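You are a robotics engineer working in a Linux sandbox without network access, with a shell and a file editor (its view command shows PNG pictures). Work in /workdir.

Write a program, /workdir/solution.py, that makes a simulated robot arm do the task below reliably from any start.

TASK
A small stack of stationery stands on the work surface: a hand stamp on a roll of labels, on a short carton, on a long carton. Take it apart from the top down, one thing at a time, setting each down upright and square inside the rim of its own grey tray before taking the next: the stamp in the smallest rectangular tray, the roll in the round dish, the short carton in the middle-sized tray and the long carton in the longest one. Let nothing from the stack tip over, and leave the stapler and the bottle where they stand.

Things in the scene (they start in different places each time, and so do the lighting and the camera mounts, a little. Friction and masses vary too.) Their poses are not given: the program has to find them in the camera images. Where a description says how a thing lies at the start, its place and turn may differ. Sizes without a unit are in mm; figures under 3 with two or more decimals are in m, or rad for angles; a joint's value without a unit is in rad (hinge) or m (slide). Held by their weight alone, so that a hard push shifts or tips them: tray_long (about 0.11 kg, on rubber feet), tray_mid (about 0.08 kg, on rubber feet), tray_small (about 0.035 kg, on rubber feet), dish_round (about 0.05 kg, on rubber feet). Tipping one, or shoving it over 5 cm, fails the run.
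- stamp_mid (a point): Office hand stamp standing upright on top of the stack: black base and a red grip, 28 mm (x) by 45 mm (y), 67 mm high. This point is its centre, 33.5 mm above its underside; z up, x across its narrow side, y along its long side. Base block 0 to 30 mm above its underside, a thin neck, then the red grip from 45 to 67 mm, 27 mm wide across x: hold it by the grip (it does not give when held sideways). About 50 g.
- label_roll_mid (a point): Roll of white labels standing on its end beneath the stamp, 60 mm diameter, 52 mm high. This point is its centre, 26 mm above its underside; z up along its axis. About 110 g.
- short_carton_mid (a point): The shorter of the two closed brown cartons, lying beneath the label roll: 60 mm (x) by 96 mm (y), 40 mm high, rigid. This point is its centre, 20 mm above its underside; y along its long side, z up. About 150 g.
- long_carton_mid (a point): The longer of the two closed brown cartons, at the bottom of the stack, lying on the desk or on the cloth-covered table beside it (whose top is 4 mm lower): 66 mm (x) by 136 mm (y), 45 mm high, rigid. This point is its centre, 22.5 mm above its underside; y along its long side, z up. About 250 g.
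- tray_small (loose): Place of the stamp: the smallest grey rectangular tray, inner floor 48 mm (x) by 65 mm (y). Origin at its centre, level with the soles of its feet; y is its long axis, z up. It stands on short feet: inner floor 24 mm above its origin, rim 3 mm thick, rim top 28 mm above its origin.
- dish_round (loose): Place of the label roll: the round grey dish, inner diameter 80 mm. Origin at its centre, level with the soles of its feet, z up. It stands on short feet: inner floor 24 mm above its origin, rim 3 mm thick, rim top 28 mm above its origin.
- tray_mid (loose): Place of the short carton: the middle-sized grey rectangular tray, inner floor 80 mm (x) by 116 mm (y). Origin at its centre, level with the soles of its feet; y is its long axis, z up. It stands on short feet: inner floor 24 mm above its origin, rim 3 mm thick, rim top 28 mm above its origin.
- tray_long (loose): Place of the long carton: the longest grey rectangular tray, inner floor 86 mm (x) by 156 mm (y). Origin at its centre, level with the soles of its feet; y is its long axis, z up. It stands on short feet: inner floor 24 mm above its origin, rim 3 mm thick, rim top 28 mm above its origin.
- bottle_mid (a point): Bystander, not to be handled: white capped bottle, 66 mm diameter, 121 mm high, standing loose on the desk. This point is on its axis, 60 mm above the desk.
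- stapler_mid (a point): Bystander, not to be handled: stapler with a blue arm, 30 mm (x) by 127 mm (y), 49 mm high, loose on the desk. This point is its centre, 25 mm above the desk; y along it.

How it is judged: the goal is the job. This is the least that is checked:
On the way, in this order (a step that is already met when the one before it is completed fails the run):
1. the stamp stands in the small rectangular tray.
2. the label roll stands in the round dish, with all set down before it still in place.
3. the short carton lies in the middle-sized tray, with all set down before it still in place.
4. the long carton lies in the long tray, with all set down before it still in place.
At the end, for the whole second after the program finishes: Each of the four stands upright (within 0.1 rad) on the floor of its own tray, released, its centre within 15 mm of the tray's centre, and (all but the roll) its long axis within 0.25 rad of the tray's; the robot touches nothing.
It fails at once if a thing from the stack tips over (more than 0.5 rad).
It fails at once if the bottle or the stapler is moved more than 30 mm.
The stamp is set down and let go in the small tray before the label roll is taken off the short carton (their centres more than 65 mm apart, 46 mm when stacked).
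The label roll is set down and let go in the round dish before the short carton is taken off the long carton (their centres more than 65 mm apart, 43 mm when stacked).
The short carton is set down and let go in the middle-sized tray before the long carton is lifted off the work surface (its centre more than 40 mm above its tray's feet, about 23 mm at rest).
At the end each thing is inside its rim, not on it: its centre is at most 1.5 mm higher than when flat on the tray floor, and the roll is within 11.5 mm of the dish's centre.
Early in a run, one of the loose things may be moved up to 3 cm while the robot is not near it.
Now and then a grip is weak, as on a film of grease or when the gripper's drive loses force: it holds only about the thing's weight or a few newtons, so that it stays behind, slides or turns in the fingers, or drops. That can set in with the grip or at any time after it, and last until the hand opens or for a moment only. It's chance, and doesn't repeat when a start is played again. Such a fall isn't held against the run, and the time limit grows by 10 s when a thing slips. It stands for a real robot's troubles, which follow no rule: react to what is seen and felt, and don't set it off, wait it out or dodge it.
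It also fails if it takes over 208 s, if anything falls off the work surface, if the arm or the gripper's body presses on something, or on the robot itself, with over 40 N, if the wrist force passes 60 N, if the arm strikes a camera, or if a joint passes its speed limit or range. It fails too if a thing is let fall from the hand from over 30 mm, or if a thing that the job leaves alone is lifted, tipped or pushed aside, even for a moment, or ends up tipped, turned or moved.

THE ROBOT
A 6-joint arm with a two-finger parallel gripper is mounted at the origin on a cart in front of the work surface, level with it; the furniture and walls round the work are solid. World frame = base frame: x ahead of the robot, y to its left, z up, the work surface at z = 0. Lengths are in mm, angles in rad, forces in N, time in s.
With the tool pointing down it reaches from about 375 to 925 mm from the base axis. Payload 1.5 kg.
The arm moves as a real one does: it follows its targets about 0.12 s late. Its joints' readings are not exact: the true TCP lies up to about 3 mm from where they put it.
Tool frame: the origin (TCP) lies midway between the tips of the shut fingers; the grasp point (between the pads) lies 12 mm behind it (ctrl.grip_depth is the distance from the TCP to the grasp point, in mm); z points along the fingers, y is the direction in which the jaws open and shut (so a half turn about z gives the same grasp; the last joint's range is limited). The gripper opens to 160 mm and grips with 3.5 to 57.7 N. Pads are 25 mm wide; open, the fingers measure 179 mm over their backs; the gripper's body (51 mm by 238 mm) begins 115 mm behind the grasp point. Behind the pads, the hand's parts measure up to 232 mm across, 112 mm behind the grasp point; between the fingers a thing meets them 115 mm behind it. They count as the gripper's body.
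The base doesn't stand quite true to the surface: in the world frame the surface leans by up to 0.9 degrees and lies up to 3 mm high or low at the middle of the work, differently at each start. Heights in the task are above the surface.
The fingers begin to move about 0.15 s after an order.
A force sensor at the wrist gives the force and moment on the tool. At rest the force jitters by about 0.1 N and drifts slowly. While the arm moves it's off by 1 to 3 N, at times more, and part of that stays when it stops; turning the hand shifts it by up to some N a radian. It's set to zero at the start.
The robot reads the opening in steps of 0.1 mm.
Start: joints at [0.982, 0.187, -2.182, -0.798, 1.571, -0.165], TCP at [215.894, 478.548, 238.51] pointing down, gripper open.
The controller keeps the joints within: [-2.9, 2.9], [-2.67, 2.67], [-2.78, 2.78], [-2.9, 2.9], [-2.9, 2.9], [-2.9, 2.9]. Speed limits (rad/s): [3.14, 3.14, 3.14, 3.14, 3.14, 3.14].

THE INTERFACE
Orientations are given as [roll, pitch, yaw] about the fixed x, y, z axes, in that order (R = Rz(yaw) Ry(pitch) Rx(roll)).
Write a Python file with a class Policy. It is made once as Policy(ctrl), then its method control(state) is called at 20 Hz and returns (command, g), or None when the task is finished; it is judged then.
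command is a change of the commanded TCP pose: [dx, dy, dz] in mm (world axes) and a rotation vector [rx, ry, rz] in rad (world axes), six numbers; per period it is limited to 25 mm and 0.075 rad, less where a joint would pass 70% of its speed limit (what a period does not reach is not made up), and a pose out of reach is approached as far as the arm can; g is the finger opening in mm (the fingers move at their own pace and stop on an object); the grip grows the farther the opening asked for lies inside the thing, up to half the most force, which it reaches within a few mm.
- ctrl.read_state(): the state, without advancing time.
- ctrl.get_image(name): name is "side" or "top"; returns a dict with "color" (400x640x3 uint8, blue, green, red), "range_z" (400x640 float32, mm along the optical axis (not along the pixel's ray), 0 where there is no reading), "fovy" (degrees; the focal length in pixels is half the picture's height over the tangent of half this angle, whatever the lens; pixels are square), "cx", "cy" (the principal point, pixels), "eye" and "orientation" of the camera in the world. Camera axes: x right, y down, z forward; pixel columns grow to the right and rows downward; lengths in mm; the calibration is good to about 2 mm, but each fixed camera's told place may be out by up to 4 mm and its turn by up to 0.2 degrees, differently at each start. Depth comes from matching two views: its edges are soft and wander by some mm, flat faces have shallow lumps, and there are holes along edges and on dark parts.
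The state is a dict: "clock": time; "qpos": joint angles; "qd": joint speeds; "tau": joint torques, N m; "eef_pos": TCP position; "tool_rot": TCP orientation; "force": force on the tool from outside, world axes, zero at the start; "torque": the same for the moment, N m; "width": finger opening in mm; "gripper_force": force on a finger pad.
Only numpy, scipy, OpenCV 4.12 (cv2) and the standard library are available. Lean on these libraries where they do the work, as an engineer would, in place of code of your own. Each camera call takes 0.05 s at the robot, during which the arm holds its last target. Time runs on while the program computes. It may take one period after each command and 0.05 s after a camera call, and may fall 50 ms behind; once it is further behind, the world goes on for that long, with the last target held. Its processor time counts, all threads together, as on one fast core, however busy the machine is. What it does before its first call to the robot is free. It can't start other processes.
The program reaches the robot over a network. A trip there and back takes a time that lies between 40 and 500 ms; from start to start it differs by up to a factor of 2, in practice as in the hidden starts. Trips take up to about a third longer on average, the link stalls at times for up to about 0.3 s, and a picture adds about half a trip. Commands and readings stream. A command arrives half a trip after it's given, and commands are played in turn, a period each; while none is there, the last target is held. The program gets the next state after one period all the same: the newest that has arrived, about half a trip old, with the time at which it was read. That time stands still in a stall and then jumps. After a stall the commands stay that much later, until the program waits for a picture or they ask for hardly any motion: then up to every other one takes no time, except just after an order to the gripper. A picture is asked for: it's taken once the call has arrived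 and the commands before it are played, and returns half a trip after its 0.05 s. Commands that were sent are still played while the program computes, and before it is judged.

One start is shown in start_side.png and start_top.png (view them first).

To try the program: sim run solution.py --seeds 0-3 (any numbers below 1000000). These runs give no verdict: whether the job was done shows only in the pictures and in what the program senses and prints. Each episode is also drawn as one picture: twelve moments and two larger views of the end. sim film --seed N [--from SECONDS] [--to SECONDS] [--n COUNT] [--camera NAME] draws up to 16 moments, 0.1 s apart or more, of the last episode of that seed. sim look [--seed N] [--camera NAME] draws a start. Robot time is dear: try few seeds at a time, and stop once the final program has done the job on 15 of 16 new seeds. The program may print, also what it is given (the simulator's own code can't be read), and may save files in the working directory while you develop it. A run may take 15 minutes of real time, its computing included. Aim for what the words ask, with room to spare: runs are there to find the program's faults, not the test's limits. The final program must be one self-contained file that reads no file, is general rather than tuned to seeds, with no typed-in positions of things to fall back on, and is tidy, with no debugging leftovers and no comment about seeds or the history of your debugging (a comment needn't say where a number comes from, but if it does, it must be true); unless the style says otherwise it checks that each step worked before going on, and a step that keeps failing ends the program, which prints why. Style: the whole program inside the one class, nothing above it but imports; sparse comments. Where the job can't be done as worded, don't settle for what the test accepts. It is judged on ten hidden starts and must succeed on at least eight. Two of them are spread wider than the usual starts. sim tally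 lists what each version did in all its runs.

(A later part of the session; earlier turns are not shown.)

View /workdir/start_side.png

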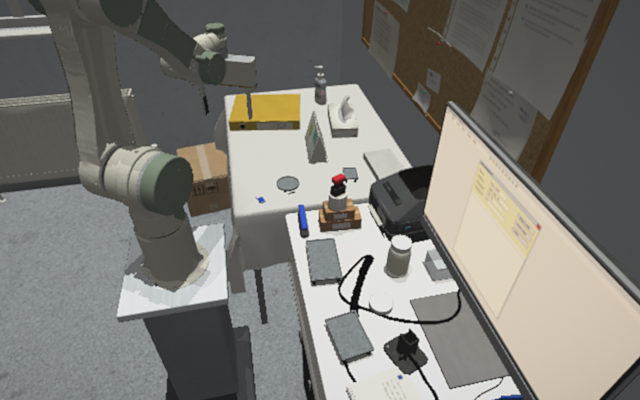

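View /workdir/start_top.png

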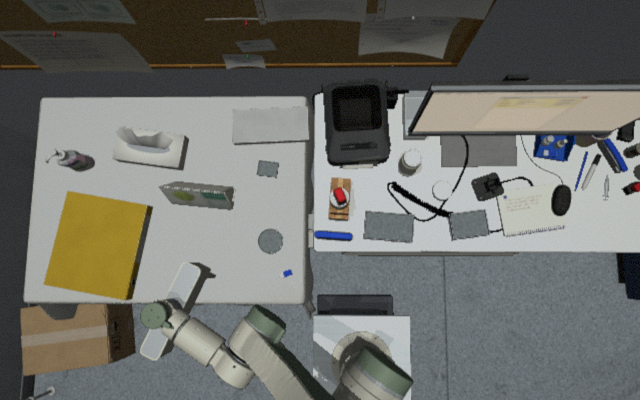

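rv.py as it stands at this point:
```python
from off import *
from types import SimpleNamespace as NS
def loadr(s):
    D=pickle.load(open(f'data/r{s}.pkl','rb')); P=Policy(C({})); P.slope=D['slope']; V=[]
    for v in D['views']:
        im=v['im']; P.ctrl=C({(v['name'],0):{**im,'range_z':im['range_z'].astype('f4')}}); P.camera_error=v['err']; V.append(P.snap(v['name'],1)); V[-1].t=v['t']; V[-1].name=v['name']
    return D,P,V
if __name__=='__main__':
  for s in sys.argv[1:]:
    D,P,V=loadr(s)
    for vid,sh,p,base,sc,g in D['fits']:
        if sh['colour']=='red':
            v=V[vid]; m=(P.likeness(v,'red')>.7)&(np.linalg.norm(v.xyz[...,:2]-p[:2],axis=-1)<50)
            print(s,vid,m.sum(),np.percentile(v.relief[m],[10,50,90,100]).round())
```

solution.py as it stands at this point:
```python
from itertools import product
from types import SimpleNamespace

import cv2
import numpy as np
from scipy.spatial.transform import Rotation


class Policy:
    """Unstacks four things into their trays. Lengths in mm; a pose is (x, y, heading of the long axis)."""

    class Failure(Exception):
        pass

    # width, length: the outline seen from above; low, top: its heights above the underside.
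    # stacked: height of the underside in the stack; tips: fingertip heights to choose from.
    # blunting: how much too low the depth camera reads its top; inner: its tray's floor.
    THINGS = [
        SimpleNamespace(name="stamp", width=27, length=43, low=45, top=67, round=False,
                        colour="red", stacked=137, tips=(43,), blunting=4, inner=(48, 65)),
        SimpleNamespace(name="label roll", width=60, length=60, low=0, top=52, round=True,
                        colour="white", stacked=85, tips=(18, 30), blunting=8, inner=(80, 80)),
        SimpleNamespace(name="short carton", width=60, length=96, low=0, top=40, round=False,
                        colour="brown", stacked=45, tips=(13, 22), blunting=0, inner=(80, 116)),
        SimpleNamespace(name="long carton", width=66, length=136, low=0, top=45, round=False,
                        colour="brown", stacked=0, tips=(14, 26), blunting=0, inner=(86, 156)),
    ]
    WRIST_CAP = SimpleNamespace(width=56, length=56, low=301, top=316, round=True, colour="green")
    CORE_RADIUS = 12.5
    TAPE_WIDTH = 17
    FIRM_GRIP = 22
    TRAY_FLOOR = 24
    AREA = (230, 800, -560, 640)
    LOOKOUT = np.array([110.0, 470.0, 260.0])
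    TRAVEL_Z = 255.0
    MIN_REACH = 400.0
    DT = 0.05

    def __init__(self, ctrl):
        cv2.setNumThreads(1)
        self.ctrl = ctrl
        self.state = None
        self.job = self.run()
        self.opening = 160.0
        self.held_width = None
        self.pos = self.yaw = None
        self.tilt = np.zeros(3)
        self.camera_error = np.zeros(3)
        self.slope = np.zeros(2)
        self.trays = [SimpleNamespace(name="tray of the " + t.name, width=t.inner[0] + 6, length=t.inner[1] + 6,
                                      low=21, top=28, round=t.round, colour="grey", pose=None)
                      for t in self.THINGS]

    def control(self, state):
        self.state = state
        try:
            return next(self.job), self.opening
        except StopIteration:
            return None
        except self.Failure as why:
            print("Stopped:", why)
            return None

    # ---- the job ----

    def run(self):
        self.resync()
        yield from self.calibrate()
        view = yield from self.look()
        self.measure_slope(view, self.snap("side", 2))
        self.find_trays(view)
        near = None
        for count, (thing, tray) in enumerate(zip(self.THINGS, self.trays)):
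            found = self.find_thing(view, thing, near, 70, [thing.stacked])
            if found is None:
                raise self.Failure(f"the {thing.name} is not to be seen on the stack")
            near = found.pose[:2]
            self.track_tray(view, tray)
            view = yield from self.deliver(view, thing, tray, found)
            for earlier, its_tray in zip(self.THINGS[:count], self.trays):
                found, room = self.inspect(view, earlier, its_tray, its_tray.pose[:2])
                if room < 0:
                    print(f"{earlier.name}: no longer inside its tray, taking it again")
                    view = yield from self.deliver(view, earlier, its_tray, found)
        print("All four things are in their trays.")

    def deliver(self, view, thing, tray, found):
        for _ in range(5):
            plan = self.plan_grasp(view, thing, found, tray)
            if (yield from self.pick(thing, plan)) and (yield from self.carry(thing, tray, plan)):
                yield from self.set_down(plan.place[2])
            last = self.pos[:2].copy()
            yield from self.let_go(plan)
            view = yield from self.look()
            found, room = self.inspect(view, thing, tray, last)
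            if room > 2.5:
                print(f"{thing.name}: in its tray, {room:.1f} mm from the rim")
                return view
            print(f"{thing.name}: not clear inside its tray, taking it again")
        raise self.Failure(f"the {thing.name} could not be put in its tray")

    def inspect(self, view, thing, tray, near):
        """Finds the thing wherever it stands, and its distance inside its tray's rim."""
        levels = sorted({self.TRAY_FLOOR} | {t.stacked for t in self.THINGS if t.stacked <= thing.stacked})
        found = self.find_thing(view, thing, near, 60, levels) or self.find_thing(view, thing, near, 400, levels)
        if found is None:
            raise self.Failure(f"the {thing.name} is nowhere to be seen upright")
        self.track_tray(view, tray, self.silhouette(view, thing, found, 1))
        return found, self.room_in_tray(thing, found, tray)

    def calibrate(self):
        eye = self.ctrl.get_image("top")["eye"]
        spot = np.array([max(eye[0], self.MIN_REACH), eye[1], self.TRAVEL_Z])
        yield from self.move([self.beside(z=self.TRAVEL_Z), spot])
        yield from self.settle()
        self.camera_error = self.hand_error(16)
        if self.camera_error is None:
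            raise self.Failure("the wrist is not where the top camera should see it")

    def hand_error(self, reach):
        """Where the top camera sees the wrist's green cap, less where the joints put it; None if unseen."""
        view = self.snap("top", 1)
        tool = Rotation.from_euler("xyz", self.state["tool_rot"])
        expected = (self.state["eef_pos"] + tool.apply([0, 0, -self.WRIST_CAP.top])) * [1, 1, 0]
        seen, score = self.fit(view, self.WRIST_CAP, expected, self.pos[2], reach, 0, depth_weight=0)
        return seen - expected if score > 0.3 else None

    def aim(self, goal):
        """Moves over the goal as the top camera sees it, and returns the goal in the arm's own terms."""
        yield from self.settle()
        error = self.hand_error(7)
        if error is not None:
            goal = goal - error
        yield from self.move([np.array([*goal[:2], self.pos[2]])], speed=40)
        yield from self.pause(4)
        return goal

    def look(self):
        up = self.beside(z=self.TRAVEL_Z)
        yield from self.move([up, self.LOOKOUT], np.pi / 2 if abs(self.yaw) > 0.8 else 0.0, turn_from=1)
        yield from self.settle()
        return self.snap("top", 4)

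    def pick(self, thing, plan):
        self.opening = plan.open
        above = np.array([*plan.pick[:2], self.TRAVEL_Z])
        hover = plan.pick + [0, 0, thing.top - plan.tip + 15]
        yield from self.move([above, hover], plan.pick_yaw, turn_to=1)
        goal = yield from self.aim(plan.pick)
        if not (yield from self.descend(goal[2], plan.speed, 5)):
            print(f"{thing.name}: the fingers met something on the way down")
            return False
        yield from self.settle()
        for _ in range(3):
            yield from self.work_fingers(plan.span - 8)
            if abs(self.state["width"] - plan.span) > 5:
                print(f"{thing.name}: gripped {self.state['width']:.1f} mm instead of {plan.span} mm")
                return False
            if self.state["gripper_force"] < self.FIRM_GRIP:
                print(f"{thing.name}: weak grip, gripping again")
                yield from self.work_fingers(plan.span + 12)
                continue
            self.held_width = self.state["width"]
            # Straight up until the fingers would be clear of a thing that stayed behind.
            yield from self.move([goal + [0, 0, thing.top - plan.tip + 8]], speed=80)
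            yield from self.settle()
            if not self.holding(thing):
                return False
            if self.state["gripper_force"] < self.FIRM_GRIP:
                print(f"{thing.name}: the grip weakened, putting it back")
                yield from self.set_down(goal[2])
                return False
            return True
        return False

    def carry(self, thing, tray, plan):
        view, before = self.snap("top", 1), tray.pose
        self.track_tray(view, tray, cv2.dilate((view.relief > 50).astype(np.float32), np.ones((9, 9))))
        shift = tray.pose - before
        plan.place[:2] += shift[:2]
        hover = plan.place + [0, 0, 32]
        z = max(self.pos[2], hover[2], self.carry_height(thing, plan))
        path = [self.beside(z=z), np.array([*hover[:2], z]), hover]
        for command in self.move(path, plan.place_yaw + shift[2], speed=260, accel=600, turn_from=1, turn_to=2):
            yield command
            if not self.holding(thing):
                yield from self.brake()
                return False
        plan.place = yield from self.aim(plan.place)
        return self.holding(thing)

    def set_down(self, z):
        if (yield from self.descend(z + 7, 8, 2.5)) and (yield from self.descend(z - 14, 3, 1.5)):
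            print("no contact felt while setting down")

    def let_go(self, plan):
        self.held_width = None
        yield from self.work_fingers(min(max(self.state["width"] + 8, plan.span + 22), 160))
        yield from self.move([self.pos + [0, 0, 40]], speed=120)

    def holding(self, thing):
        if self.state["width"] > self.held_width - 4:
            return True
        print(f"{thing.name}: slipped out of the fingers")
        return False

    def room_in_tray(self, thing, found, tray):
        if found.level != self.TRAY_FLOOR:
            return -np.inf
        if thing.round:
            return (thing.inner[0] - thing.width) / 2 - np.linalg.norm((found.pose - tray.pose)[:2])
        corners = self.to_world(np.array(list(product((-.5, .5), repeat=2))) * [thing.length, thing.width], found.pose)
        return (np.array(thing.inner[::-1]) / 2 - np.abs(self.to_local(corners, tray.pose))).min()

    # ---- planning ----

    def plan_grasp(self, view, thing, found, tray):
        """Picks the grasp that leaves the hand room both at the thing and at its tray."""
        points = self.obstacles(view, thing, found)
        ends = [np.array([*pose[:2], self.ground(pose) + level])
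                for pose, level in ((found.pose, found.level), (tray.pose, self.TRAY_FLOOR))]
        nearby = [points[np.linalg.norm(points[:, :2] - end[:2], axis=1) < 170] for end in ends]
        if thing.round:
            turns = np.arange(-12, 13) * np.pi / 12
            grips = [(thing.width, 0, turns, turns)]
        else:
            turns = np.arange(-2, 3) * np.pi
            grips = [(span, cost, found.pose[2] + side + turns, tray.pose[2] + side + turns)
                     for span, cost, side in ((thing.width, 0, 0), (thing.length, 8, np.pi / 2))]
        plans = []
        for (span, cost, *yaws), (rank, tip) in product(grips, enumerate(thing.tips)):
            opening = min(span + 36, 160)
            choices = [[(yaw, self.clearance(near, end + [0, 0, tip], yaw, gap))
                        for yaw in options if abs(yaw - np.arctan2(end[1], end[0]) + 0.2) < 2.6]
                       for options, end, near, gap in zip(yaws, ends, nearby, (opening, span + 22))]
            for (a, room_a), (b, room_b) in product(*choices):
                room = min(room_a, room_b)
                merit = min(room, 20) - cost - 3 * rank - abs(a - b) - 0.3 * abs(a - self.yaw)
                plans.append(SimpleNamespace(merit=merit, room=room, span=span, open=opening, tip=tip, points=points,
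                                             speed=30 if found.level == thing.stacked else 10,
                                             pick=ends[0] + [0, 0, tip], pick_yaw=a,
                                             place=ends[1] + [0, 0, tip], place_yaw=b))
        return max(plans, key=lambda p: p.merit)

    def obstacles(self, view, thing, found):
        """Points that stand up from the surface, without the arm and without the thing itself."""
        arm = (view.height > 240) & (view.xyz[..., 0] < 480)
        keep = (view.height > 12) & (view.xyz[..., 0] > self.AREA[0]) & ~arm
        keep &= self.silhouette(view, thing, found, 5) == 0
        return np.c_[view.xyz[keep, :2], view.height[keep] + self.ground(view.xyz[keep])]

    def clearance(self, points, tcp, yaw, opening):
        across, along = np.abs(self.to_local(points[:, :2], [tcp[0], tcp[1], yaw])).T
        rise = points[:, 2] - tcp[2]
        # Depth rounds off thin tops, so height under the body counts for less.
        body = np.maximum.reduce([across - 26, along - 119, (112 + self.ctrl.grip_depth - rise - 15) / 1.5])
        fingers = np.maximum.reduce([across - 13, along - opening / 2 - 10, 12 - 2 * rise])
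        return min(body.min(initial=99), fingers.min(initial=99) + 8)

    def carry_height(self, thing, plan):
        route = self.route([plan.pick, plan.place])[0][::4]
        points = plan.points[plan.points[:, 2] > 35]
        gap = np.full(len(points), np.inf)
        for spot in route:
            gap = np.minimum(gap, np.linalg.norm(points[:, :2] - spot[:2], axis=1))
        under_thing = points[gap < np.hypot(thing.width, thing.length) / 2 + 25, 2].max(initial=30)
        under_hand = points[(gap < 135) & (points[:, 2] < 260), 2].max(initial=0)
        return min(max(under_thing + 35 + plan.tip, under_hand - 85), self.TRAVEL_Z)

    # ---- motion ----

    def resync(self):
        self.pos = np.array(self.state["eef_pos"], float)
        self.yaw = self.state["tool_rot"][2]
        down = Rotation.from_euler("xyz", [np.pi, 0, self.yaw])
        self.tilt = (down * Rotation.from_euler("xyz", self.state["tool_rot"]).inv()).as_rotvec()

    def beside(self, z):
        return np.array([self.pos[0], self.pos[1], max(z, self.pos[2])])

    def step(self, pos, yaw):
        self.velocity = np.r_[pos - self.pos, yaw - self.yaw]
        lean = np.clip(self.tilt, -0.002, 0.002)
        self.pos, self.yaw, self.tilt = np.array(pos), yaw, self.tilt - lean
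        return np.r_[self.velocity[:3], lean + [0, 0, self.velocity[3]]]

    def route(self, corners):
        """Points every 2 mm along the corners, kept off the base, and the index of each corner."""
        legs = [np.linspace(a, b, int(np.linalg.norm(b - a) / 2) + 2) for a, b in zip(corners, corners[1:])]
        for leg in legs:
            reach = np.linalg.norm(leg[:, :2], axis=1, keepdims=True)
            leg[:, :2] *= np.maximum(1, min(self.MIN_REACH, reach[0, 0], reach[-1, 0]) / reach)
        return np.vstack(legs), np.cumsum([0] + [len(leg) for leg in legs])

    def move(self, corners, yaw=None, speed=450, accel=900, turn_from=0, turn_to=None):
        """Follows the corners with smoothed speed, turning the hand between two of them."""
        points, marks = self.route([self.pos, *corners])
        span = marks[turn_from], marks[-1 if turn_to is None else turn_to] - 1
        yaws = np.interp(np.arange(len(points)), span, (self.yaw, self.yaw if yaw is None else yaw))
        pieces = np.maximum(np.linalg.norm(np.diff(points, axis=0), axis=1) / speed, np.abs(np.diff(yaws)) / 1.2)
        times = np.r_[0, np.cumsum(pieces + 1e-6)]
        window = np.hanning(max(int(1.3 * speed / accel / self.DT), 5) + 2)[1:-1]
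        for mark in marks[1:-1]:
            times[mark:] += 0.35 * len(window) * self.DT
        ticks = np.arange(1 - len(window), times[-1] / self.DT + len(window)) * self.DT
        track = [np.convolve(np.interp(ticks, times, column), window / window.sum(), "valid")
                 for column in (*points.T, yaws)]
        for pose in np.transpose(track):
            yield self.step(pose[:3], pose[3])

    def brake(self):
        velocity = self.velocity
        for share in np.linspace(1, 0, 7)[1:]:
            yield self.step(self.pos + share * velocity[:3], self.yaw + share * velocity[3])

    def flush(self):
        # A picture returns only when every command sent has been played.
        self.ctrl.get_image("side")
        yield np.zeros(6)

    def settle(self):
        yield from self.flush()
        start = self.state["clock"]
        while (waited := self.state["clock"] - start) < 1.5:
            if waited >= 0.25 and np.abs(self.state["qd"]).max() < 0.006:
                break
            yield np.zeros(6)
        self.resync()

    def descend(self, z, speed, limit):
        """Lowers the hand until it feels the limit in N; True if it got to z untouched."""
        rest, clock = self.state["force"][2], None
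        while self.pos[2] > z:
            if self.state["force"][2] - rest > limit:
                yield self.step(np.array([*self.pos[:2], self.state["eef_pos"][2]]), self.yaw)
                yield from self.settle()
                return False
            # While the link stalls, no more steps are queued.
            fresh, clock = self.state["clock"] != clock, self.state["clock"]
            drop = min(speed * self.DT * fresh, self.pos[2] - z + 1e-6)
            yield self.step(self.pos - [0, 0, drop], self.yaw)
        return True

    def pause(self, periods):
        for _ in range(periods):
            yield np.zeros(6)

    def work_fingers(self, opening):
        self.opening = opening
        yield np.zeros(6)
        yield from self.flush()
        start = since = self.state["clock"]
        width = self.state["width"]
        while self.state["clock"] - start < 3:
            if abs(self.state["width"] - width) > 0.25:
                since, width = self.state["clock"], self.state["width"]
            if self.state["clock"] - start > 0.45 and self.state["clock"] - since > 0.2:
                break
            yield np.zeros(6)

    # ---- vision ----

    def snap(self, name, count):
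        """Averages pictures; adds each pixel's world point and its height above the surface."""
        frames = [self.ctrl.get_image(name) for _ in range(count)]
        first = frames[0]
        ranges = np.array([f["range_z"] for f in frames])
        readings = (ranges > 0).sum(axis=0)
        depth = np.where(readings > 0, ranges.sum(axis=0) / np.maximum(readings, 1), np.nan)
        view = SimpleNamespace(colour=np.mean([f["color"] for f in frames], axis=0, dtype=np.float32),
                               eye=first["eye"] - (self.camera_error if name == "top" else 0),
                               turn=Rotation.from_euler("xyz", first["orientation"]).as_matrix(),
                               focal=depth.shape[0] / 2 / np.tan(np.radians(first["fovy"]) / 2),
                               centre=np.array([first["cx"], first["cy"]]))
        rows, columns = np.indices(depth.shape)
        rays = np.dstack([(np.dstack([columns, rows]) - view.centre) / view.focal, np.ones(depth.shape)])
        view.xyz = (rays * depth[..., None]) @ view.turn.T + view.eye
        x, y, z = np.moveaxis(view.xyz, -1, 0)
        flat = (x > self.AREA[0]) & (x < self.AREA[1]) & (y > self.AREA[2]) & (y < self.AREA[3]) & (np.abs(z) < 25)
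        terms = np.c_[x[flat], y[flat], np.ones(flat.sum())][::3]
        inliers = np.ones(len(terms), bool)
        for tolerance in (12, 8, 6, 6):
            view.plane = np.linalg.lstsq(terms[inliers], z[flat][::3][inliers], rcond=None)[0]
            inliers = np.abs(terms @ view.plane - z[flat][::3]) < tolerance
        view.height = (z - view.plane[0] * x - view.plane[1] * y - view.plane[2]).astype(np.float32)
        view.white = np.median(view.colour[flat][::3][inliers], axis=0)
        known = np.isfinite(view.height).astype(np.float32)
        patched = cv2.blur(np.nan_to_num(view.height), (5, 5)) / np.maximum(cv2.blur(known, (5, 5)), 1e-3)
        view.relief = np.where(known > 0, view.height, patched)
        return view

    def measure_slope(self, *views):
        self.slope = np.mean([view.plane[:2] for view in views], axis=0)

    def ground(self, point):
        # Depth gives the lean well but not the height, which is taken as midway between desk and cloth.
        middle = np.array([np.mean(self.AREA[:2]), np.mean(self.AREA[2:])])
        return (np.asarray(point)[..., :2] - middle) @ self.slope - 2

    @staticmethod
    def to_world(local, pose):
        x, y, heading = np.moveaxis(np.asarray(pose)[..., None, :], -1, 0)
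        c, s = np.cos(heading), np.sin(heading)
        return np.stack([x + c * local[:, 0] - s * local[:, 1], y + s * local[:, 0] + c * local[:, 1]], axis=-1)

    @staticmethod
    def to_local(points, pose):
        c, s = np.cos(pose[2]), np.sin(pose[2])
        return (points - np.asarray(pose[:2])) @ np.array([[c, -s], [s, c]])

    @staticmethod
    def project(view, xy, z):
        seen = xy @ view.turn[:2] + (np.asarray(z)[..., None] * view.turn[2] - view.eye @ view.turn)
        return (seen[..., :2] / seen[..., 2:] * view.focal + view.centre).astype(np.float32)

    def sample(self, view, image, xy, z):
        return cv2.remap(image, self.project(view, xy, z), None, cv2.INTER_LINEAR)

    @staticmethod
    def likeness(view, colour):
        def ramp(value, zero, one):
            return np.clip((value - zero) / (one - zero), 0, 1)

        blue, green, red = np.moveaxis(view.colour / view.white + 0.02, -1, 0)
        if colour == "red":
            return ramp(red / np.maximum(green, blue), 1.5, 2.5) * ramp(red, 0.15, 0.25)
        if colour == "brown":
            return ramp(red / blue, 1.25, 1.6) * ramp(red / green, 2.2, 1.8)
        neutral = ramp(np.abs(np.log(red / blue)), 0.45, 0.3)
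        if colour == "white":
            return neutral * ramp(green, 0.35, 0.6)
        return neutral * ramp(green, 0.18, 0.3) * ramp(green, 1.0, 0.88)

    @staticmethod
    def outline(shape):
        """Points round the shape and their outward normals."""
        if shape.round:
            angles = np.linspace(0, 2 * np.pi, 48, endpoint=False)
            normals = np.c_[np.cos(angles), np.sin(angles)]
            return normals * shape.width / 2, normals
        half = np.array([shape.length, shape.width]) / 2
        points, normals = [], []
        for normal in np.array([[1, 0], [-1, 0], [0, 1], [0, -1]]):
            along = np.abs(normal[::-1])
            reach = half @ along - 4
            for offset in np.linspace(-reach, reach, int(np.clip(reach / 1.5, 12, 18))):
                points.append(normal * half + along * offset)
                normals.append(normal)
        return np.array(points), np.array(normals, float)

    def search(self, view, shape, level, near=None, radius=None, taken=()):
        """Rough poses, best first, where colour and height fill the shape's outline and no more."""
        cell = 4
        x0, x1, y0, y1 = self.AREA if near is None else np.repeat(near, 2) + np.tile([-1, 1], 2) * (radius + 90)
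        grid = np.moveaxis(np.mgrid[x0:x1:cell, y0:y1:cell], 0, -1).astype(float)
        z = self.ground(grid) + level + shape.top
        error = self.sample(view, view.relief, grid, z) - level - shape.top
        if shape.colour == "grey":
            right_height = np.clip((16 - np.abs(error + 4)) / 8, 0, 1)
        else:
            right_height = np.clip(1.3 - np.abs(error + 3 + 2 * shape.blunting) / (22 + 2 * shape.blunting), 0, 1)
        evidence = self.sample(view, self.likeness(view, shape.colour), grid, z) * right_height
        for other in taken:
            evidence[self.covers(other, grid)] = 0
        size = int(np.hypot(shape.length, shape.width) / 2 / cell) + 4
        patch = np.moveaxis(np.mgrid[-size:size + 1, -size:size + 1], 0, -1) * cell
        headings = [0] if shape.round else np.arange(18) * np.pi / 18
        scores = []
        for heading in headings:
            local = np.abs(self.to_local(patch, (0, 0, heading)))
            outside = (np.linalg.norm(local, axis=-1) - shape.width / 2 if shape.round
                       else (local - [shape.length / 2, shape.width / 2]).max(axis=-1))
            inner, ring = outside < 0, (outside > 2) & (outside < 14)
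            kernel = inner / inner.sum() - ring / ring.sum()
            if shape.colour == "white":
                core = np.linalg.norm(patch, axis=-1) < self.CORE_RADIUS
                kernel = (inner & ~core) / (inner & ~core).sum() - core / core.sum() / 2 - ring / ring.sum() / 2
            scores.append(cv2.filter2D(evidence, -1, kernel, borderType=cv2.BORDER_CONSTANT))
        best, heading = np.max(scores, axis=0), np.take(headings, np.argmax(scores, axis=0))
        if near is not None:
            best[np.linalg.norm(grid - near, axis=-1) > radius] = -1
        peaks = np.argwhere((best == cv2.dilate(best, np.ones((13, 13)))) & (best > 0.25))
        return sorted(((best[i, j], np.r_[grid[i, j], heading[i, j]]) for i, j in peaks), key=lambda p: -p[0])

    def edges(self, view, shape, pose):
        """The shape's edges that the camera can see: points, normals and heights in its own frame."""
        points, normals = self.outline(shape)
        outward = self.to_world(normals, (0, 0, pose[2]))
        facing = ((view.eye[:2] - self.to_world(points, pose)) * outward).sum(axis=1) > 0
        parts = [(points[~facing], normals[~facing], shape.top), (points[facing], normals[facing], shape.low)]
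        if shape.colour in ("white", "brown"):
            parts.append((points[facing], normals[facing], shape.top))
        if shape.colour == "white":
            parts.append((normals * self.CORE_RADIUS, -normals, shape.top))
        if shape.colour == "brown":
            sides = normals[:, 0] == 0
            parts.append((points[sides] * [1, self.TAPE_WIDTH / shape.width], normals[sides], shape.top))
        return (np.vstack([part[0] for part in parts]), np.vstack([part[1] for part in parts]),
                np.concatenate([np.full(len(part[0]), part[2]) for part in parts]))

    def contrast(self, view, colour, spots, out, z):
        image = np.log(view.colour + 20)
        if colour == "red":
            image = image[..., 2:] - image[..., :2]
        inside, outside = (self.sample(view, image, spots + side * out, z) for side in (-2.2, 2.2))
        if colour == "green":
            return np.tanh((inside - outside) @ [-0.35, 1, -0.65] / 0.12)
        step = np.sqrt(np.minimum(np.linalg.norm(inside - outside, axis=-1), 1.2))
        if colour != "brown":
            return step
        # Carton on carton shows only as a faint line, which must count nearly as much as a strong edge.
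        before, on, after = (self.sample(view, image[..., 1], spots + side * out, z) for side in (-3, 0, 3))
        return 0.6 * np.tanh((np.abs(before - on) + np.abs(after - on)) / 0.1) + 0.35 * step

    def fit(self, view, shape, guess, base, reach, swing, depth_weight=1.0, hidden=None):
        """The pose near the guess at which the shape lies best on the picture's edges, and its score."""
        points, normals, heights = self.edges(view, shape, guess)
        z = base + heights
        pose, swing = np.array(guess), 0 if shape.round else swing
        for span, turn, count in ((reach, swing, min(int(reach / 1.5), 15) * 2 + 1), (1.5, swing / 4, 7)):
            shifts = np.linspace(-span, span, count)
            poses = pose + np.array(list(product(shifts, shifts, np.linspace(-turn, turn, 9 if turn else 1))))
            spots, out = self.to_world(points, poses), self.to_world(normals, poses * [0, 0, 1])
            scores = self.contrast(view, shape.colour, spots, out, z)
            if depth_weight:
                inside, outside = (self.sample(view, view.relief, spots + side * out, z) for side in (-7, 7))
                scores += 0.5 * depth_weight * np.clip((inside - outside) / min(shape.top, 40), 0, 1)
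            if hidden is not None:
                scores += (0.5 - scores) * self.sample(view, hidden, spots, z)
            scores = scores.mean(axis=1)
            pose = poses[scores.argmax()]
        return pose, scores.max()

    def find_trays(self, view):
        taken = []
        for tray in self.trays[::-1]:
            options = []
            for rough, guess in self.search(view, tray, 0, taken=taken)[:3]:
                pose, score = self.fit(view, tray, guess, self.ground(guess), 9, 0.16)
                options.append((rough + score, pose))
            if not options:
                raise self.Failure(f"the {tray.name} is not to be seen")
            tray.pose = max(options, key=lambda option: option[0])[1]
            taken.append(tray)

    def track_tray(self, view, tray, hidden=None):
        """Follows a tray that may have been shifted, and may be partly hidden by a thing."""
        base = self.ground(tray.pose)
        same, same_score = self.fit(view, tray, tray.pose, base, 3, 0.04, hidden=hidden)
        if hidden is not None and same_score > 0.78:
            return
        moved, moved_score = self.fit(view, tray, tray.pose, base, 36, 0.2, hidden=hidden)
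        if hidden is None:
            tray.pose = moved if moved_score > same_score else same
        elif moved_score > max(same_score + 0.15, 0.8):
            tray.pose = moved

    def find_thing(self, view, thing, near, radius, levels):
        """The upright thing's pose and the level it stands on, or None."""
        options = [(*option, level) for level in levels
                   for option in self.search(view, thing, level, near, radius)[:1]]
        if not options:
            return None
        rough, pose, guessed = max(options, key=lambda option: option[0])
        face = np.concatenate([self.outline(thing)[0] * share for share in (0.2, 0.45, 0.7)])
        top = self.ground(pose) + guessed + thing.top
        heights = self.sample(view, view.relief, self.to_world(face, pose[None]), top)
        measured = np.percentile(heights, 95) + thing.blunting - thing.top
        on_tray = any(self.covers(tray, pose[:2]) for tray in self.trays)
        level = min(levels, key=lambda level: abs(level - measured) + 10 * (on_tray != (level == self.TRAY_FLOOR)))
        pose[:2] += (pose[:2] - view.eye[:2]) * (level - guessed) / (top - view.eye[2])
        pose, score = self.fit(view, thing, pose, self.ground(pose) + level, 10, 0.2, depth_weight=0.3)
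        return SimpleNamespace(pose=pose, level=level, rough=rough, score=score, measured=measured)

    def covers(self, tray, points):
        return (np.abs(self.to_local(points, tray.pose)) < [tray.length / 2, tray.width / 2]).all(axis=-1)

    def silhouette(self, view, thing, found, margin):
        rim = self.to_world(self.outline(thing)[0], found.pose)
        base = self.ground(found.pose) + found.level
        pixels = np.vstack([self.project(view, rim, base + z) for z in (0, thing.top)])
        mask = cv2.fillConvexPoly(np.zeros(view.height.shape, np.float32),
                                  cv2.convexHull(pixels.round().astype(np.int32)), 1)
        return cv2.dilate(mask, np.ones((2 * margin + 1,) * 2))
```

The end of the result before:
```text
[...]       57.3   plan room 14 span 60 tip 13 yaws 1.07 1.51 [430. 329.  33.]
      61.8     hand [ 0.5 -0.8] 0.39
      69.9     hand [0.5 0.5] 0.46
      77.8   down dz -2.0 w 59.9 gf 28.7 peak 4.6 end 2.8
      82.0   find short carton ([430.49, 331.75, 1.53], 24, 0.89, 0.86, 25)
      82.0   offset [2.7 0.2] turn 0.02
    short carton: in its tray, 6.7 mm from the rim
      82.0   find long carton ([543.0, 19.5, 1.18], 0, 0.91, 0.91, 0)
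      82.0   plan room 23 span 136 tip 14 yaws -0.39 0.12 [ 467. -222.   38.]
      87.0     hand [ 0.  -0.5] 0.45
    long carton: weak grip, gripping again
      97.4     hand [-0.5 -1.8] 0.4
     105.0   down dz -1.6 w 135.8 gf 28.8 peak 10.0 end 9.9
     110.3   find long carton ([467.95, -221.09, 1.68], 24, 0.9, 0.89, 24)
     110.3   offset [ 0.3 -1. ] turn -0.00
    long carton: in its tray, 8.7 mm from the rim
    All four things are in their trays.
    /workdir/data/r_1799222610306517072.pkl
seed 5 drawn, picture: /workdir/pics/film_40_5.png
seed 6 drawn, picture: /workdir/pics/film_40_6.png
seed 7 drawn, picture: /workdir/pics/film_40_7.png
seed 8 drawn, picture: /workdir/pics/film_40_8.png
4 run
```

```bash
cd /workdir; cat > v14.py <<'E'
import pickle,sys,numpy as np
for s in sys.argv[1:]:
    D=pickle.load(open(f'data/r{s}.pkl','rb')); L=D['log']; t0=None; seg=[]
    for i,(st,p,y,g) in enumerate(L):
        held=g<st['width']-4 and st['gripper_force']>0.3
        if held:
            if t0 is None: t0=st['clock']; seg=[]; f0=np.mean([l[0]['force'][2] for l in L[i-8:i-2]])
            seg.append((st['clock']-t0,st['gripper_force'],st['force'][2]-f0,st['eef_pos'][2]))
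        elif t0 is not None:
            a=np.array(seg); w=a[(a[:,1]<24)&(a[:,0]>.1)&(a[:,0]<a[-1,0]-.15)]
            rest=a[(a[:,0]>.15)&(abs(a[:,3]-a[0,3])<.3)&(a[:,0]<1)]
            print(s,'t0 %.1f len %.1f'%(t0,a[-1,0]),'w %.0f'%L[i-3][0]['width'],'Fz after close %.1f'%(rest[:,2].mean() if len(rest) else 0),'weak from %.2f to %.2f min %.1f'%(w[0,0],w[-1,0],w[:,1].min()) if len(w) else ''); t0=None
E
python3 v14.py 2 3 4 5 6 7 8 | awk '/weak/ || /w 60/'; python3 - <<'E'
from rv import *
D,P,V=loadr(7)
for st,p,y,g in D['log'][::4]:
    if 40<st['clock']<45.5 or 55<st['clock']<60.5: print('%.2f'%st['clock'],st['eef_pos'][2].round(1),st['force'].round(1),st['torque'].round(2),round(st['width'],1),round(st['gripper_force'],1))
E
```

View /workdir/pics/film_40_7.png

View /workdir/pics/ov.png

```text
2 t0 14.4 len 0.5 w 27 Fz after close -0.2 weak from 0.32 to 0.32 min 21.6
2 t0 42.2 len 11.7 w 60 Fz after close 0.0 weak from 2.71 to 2.76 min 12.1
2 t0 65.5 len 11.9 w 60 Fz after close -0.6 
3 t0 36.6 len 14.2 w 60 Fz after close -0.1 
3 t0 63.3 len 12.3 w 60 Fz after close -0.7 
4 t0 39.1 len 13.1 w 60 Fz after close -0.8 
4 t0 64.2 len 10.6 w 60 Fz after close 0.2 
4 t0 88.1 len 0.3 w 60 Fz after close 0.2 
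4 t0 89.7 len 11.1 w 60 Fz after close -0.3 
5 t0 37.2 len 0.2 w 60 Fz after close -0.4 
5 t0 38.8 len 13.9 w 60 Fz after close -0.1 
5 t0 66.1 len 10.8 w 60 Fz after close -1.1 
6 t0 45.2 len 0.3 w 60 Fz after close 0.8 
6 t0 47.0 len 14.3 w 60 Fz after close -0.1 
7 t0 44.2 len 15.4 w 60 Fz after close -0.3 
7 t0 73.0 len 12.5 w 60 Fz after close -0.5 
8 t0 37.9 len 14.7 w 60 Fz after close -0.1 
8 t0 65.1 len 12.6 w 60 Fz after close -0.8 
40.50 150.4 [-0.5 -0.2  0.1] [-0.02  0.01  0.01] 96.0 0.0
40.67 150.2 [-0.3  0.   0.1] [0.   0.01 0.01] 96.0 0.0
40.90 150.2 [-0.2 -0.  -0. ] [-0.01  0.01 -0.  ] 96.0 0.0
41.10 149.5 [-0.2 -0.3 -0.1] [-0.02  0.03 -0.  ] 96.0 0.0
41.29 149.9 [-0.2 -0.3  0.1] [-0.01  0.01  0.02] 96.0 0.0
41.47 146.5 [-0.1 -0.2 -0.3] [-0.02 -0.   -0.01] 96.0 0.0
41.70 138.8 [ 0.1 -0.1 -0.3] [-0.    0.   -0.01] 96.0 0.0
41.89 133.1 [-0.1 -0.5 -0.2] [-0.01  0.02 -0.  ] 96.0 0.0
42.11 126.6 [-0.3  0.   0.3] [-0.01  0.01  0.01] 96.0 0.0
42.28 121.4 [-0.5 -0.1 -0.2] [ 0.    0.01 -0.  ] 96.0 0.0
42.51 114.6 [-0.2 -0.2  0.2] [-0.01  0.01 -0.  ] 96.0 0.0
43.11 100.6 [-0.  -0.   0.4] [ 0.01 -0.01  0.  ] 96.0 0.0
43.31 100.6 [-0.3 -0.   0.3] [-0.01  0.01 -0.  ] 96.0 0.0
44.05 100.7 [-0.5  0.2 -0.2] [-0.01  0.03 -0.  ] 75.6 0.0
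44.25 100.7 [-0.6  0.1 -0.1] [-0.02  0.04  0.  ] 59.6 28.8
44.47 100.7 [-0.6  0.1 -0.1] [0.02 0.02 0.01] 59.6 28.8
44.64 100.7 [-0.6  0.1 -0.3] [-0.01  0.03  0.  ] 59.6 28.8
44.84 100.7 [-0.1  0.2 -0.3] [ 0.  -0.1  0. ] 59.6 28.8
45.02 105.5 [-1.   0.2 -2. ] [-0.01  0.04 -0.02] 59.6 28.8
45.25 125.4 [-0.1  0.1 -0.6] [0.   0.01 0.  ] 59.6 28.8
55.03 46.7 [-0.2 -0.  -1.2] [-0.01 -0.01  0.  ] 59.6 28.8
55.23 46.5 [-0.2 -0.  -1. ] [-0.    0.    0.01] 59.6 28.8
55.39 46.0 [-0.1  0.3 -0.8] [0.   0.01 0.01] 59.6 28.8
55.62 45.4 [-0.   0.3 -1.1] [ 0.   -0.01 -0.  ] 59.6 28.8
55.83 44.8 [ 0.  -0.1 -1. ] [-0.01 -0.01 -0.  ] 59.6 28.8
56.03 44.2 [-0.2  0.1 -1.2] [ 0.    0.01 -0.  ] 59.6 28.8
56.23 43.6 [-0.4  0.1 -1.1] [-0.02  0.    0.  ] 59.6 28.8
56.40 43.1 [-0.1 -0.2 -0.8] [-0.    0.01  0.01] 59.6 28.8
56.62 42.4 [-0.1  0.2 -1. ] [-0.01 -0.01 -0.01] 59.6 28.8
56.82 41.8 [-0.2  0.  -1. ] [-0.   -0.    0.01] 59.6 28.8
57.02 41.2 [-0.3  0.  -1. ] [ 0.01  0.01 -0.  ] 59.6 28.8
57.23 40.6 [-0.2  0.  -0.8] [0.01 0.02 0.  ] 59.6 28.8
57.42 40.0 [ 0.1  0.1 -1. ] [-0.01 -0.01  0.02] 59.6 28.8
57.60 39.5 [-0.1  0.  -1. ] [ 0.   -0.   -0.01] 59.6 28.8
57.83 38.8 [-0.1  0.3 -0.9] [ 0.01 -0.   -0.01] 59.6 28.8
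58.00 38.3 [-0.1  0.1 -1.1] [ 0.01  0.01 -0.01] 59.6 28.8
58.22 37.7 [-0.3  0.2 -1. ] [ 0.01  0.   -0.01] 59.6 28.8
58.42 37.1 [-0.4 -0.  -0.8] [-0.02  0.01 -0.01] 59.6 28.8
58.62 36.5 [ 0.  -0.1 -1.1] [-0.01  0.   -0.01] 59.6 28.8
58.80 35.9 [-0.2  0.2 -1.3] [ 0.   -0.   -0.01] 59.6 28.8
59.46 35.7 [-3.4 -1.6  7.5] [-0.44  0.92  0.01] 59.6 28.8
59.66 35.7 [-3.4 -1.7  7.4] [-0.41  0.91  0.  ] 59.6 28.8
60.24 35.1 [0.2 0.4 0.2] [ 0.03 -0.03 -0.01] 79.1 0.0
60.43 35.1 [-0.3  0.4  0.3] [ 0.03 -0.01 -0.01] 81.9 0.0
```

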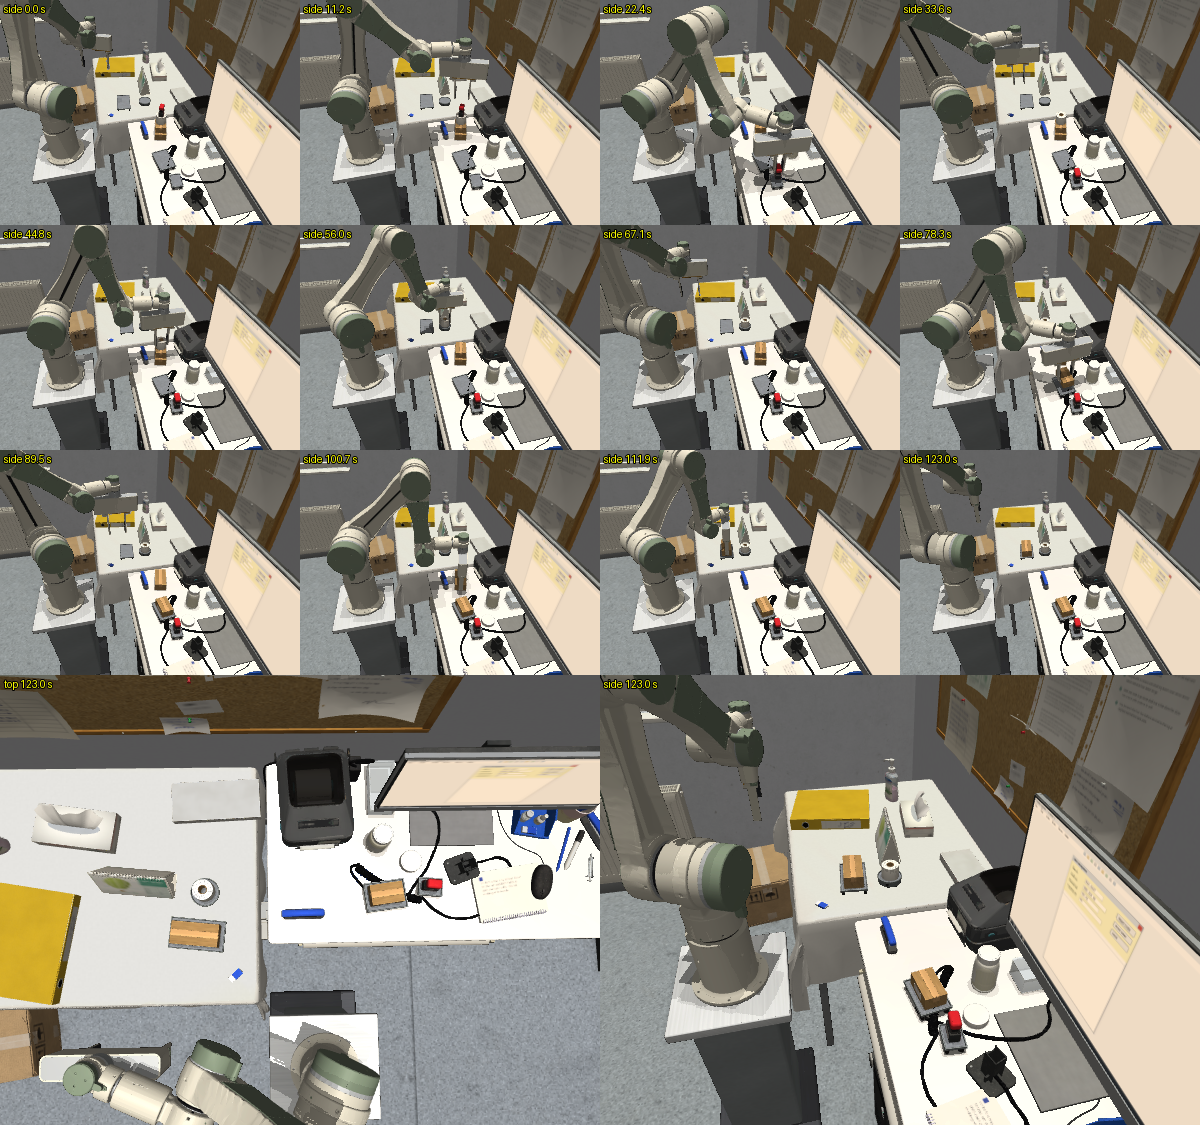

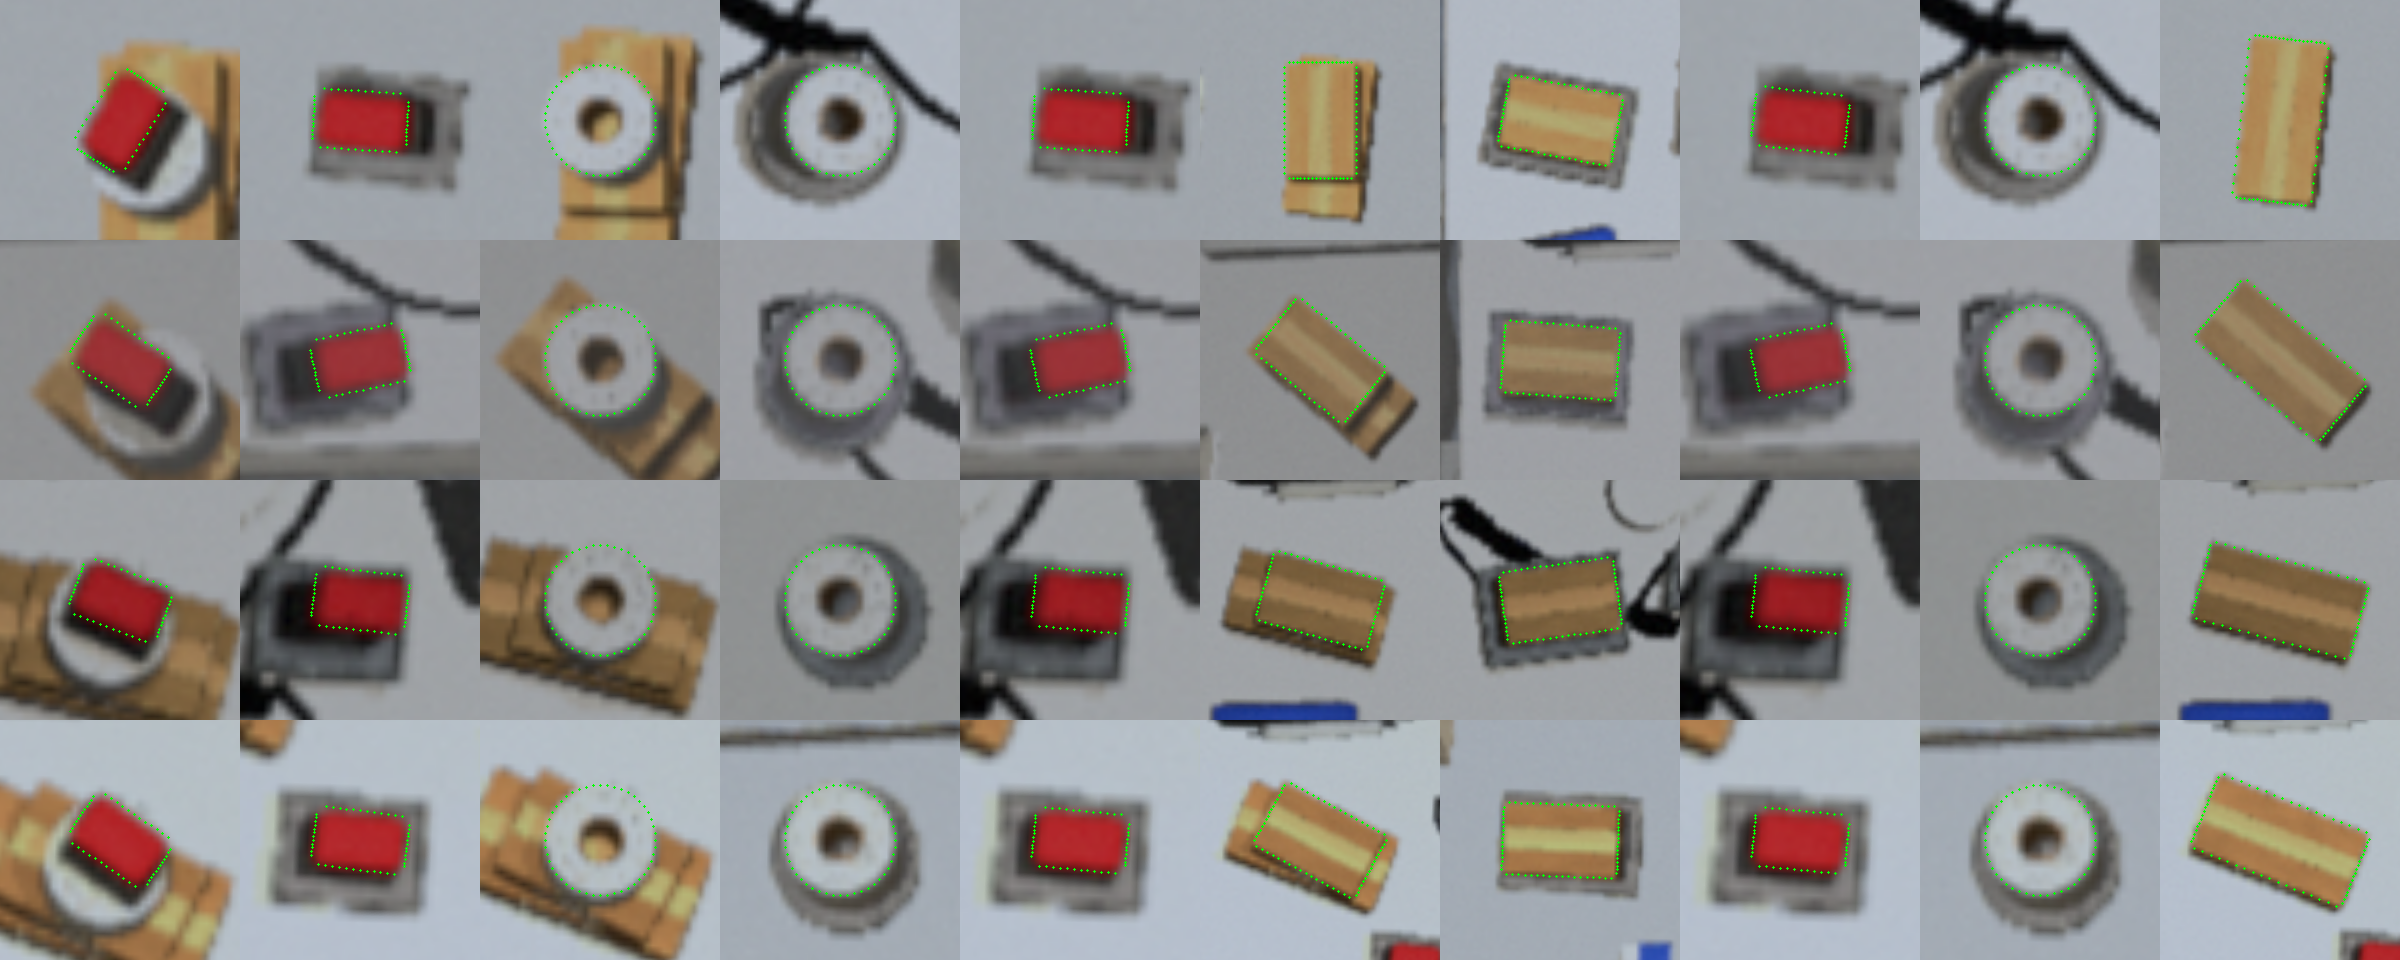

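```bash
cd /workdir; cat > v15.py <<'E'
from rv import *
for s in sys.argv[1:]:
    D,P,V=loadr(s); P.camera_error=D['views'][1]['err']
    im=D['sides'][0][2]; P.ctrl=C({('top',0):{**im,'range_z':im['range_z'].astype('f4')}}); v=P.snap('top',1)
    P.find_trays(v); a=np.array([t.pose for t in P.trays]); P.find_trays(V[1]); b=np.array([t.pose for t in P.trays]); k=np.argmax(np.linalg.norm((b-a)[:,:2],axis=1))
    V[0].eye=V[1].eye; tr=P.trays[k]
    print(s,k,(b-a)[k].round(2),'at %.1f: old %.2f new %.2f'%(V[0].t,*[P.fit(V[0],tr,p,P.ground(p),3,.04)[1] for p in(a[k],b[k])]))
E
python3 v15.py 2 3 4 5 6 7 8
python3 - <<'E'
t=open('solution.py').read()
def rep(a,b):
    global t
    assert t.count(a)==1,a
    t=t.replace(a,b)
def between(a,b,new):
    global t
    i=t.index(a); j=t.index(b,i); t=t[:i]+new+t[j:]
rep("from scipy.spatial.transform","from scipy.spatial import KDTree\nfrom scipy.spatial.transform")
rep("    MIN_REACH = 400.0\n","    MIN_REACH = 400.0\n    HAND_SWEEP = 140.0\n")
rep("        self.pos = self.yaw = None\n","        self.pos = self.velocity = self.walls = None\n        self.yaw = 0.0\n")
rep("        self.find_trays(view)\n        near","        self.walls = KDTree(view.xyz[(view.height > 240) & (view.xyz[..., 0] > self.ARM_ZONE), :2])\n        self.find_trays(view)\n        near")
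rep("(view.xyz[..., 0] < 480)","(view.xyz[..., 0] < self.ARM_ZONE)")
rep("    TRAVEL_Z =","    ARM_ZONE = 480\n    TRAVEL_Z =")
between("        up = self.beside(z=self.TRAVEL_Z)","        yield from self.settle()\n        return self.snap",'''        yield from self.travel(self.LOOKOUT, np.clip(self.yaw, -1.0, 2.6), self.TRAVEL_Z)
''')
between("        above = np.array([*plan.pick","        if not (yield from self.descend(goal",'''        yield from self.travel(plan.pick + [0, 0, thing.top - plan.tip + 15], plan.pick_yaw, self.TRAVEL_Z)
        goal = yield from self.aim(plan.pick, plan.pick_yaw)
''')
between("        shift = tray.pose - before","            yield command",'''        shift = tray.pose - before
        plan.place[:2] += shift[:2]
        plan.place_yaw += shift[2]
        for command in self.travel(plan.place + [0, 0, 32], plan.place_yaw, self.carry_height(thing, plan), 260, 600):
''')
rep("self.aim(plan.place)","self.aim(plan.place, plan.place_yaw)")
rep("def aim(self, goal):","def aim(self, goal, yaw):")
rep("self.pos[2]])], speed=40)\n        yield from self.pause","self.pos[2]])], yaw, speed=40)\n        yield from self.pause")
rep("self.move([self.beside(z=self.TRAVEL_Z), spot])","self.travel(spot, self.yaw, self.TRAVEL_Z)")
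rep("z - 14, 3","z - 18, 3")
rep('self.state["eef_pos"][2]]), self.yaw)','self.state["eef_pos"][2] + 0.3]), self.yaw)')
rep("route = self.route([plan.pick, plan.place])[0][::4]","route = self.route([plan.pick, *self.crossing(plan.pick, plan.place), plan.place])[0][::4]")
rep('        self.yaw = self.state["tool_rot"][2]\n','        self.yaw += (self.state["tool_rot"][2] - self.yaw + np.pi) % (2 * np.pi) - np.pi\n')
between("    def beside(","    def step(",'')
between("    def move(","        points, marks",'''    def crossing(self, start, end):
        """Points from start to end, drawn back from tall furniture far enough for the hand to turn."""
        points = np.linspace(start, end, 12)
        if self.walls is None:
            return points[[0, -1]]
        gaps, nearest = self.walls.query(points[:, :2])
        push = np.maximum(self.HAND_SWEEP / gaps - 1, 0)
        points[:, :2] += (points[:, :2] - self.walls.data[nearest]) * push[:, None]
        return points[sorted({0, int(push.argmax()), len(points) - 1})]

    def travel(self, goal, yaw, height, speed=450, accel=900):
        """Up, across while turning, and down."""
        z = max(height, self.pos[2], goal[2])
        start, end = np.array([*self.pos[:2], z]), np.array([*goal[:2], z])
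        corners = [start, *self.crossing(start, end), end, goal]
        yield from self.move(corners, yaw, speed, accel, turn=(2, len(corners) - 2))

    def move(self, corners, yaw=None, speed=450, accel=900, turn=(0, 1)):
        """Follows the corners with smoothed speed, turning the hand between two of them."""
''')
rep("span = marks[turn_from], marks[-1 if turn_to is None else turn_to] - 1","span = marks[turn[0]], marks[turn[1]] - 1")
rep("np.abs(np.diff(yaws)) / 1.2)","np.abs(np.diff(yaws)))")
rep('''        for mark in marks[1:-1]:
            times[mark:] += 0.35 * len(window) * self.DT
''','''        for leg_start, mark in zip(marks, marks[1:-1]):
            if np.linalg.norm(points[mark] - points[leg_start]) > 1:
                times[mark:] += 0.35 * len(window) * self.DT
''')
rep('''        pose[:2] += (pose[:2] - view.eye''','''        if not on_tray and level <= self.TRAY_FLOOR and measured > 7:
            level = float(measured)
        pose[:2] += (pose[:2] - view.eye''')
rep('''        return SimpleNamespace(pose=pose, level=level, rough=rough, score=score, measured=measured)''','''        if score < 0.6 or measured < level - 16:
            return None
        return SimpleNamespace(pose=pose, level=level, rough=rough, score=score, measured=measured)''')
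open('solution.py','w').write(t)
E
cat > v16.py <<'E'
from rv import *
D,P,V=loadr(7); v=V[1]
from scipy.spatial import KDTree
P.walls=KDTree(v.xyz[(v.height>240)&(v.xyz[...,0]>480),:2]); print(P.walls.data[:,0].min(),len(P.walls.data))
for a,b,y in (([660,280,150],[595,-250,90],1.5),([520,40,200],[520,40,100],1.0),([110,470,260],[420,-390,100],-1.5),([590,-200,100],[110,470,260],0)):
    P.pos=np.array(a,float); P.yaw=0.; T=[]
    for c in P.travel(np.array(b,float),y,200): T.append(np.r_[P.pos,P.yaw,c])
    T=np.array(T); print(len(T)*.05,T[-1,:4].round(2),abs(T[:,4:]).max(0).round(2)); print(T[::6,:4].round(1).tolist())
E
python3 v16.py
```

```text
2 2 [ 9.  24.5  0. ] at 2.9: old 0.57 new 0.97
3 0 [-2.e+01  5.e-01 -1.e-02] at 2.7: old 1.01 new 0.47
4 0 [-9. 15.  0.] at 2.8: old 0.82 new 0.33
5 1 [ 20.5 -14.    0. ] at 3.0: old 0.37 new 0.94
6 0 [-18.5  -10.    -0.02] at 3.0: old 0.89 new 0.53
7 3 [23.  8. -0.] at 3.0: old 0.33 new 1.02
8 0 [ 1.65e+01  4.50e+00 -1.00e-02] at 2.9: old 0.49 new 1.04
704.8794916725008 41701
3.5 [ 595.  -250.    90.     1.5] [ 3.78 17.81 13.99  0.    0.    0.05]
[[660.0, 280.0, 150.0, 0.0], [660.0, 280.0, 167.1, 0.0], [657.4, 267.6, 198.6, 0.0], [640.2, 186.8, 200.0, 0.3], [617.5, 80.1, 200.0, 0.6], [594.8, -26.8, 200.0, 0.9], [574.3, -123.4, 200.0, 1.1], [568.3, -173.7, 200.0, 1.3], [569.8, -239.6, 200.0, 1.5], [587.5, -250.9, 198.3, 1.5], [595.0, -250.0, 145.6, 1.5], [595.0, -250.0, 91.9, 1.5]]
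1.9000000000000001 [520.  40. 100.   1.] [ 0.    0.   13.09  0.    0.    0.05]
[[520.0, 40.0, 200.0, 0.0], [520.0, 40.0, 200.0, 0.1], [520.0, 40.0, 200.0, 0.3], [520.0, 40.0, 200.0, 0.6], [520.0, 40.0, 193.1, 0.9], [520.0, 40.0, 127.9, 1.0], [520.0, 40.0, 100.1, 1.0]]
3.45 [ 420.  -390.   100.    -1.5] [17.54 22.26 18.58  0.    0.    0.04]
[[110.0, 470.0, 260.0, 0.0], [118.1, 448.5, 260.0, -0.0], [178.3, 363.8, 260.0, -0.2], [279.8, 280.2, 260.0, -0.5], [356.8, 171.8, 260.0, -0.6], [393.5, 44.0, 260.0, -0.8], [386.0, -88.8, 260.0, -1.0], [367.2, -215.2, 260.0, -1.2], [400.5, -336.0, 260.0, -1.4], [419.5, -388.6, 245.1, -1.5], [420.0, -390.0, 151.2, -1.5], [420.0, -390.0, 100.9, -1.5]]
3.6 [110. 470. 260.   0.] [16.47 20.74 18.61  0.    0.    0.  ]
[[590.0, -200.0, 100.0, 0.0], [590.0, -200.0, 123.1, 0.0], [589.9, -200.0, 222.2, 0.0], [579.8, -198.6, 259.8, 0.0], [549.7, -169.4, 260.0, 0.0], [481.7, -70.5, 260.0, 0.0], [411.1, 43.2, 260.0, 0.0], [359.5, 166.1, 260.0, 0.0], [284.2, 275.8, 260.0, 0.0], [188.0, 367.9, 260.0, 0.0], [121.8, 452.8, 260.0, 0.0], [110.0, 470.0, 260.0, 0.0]]
```

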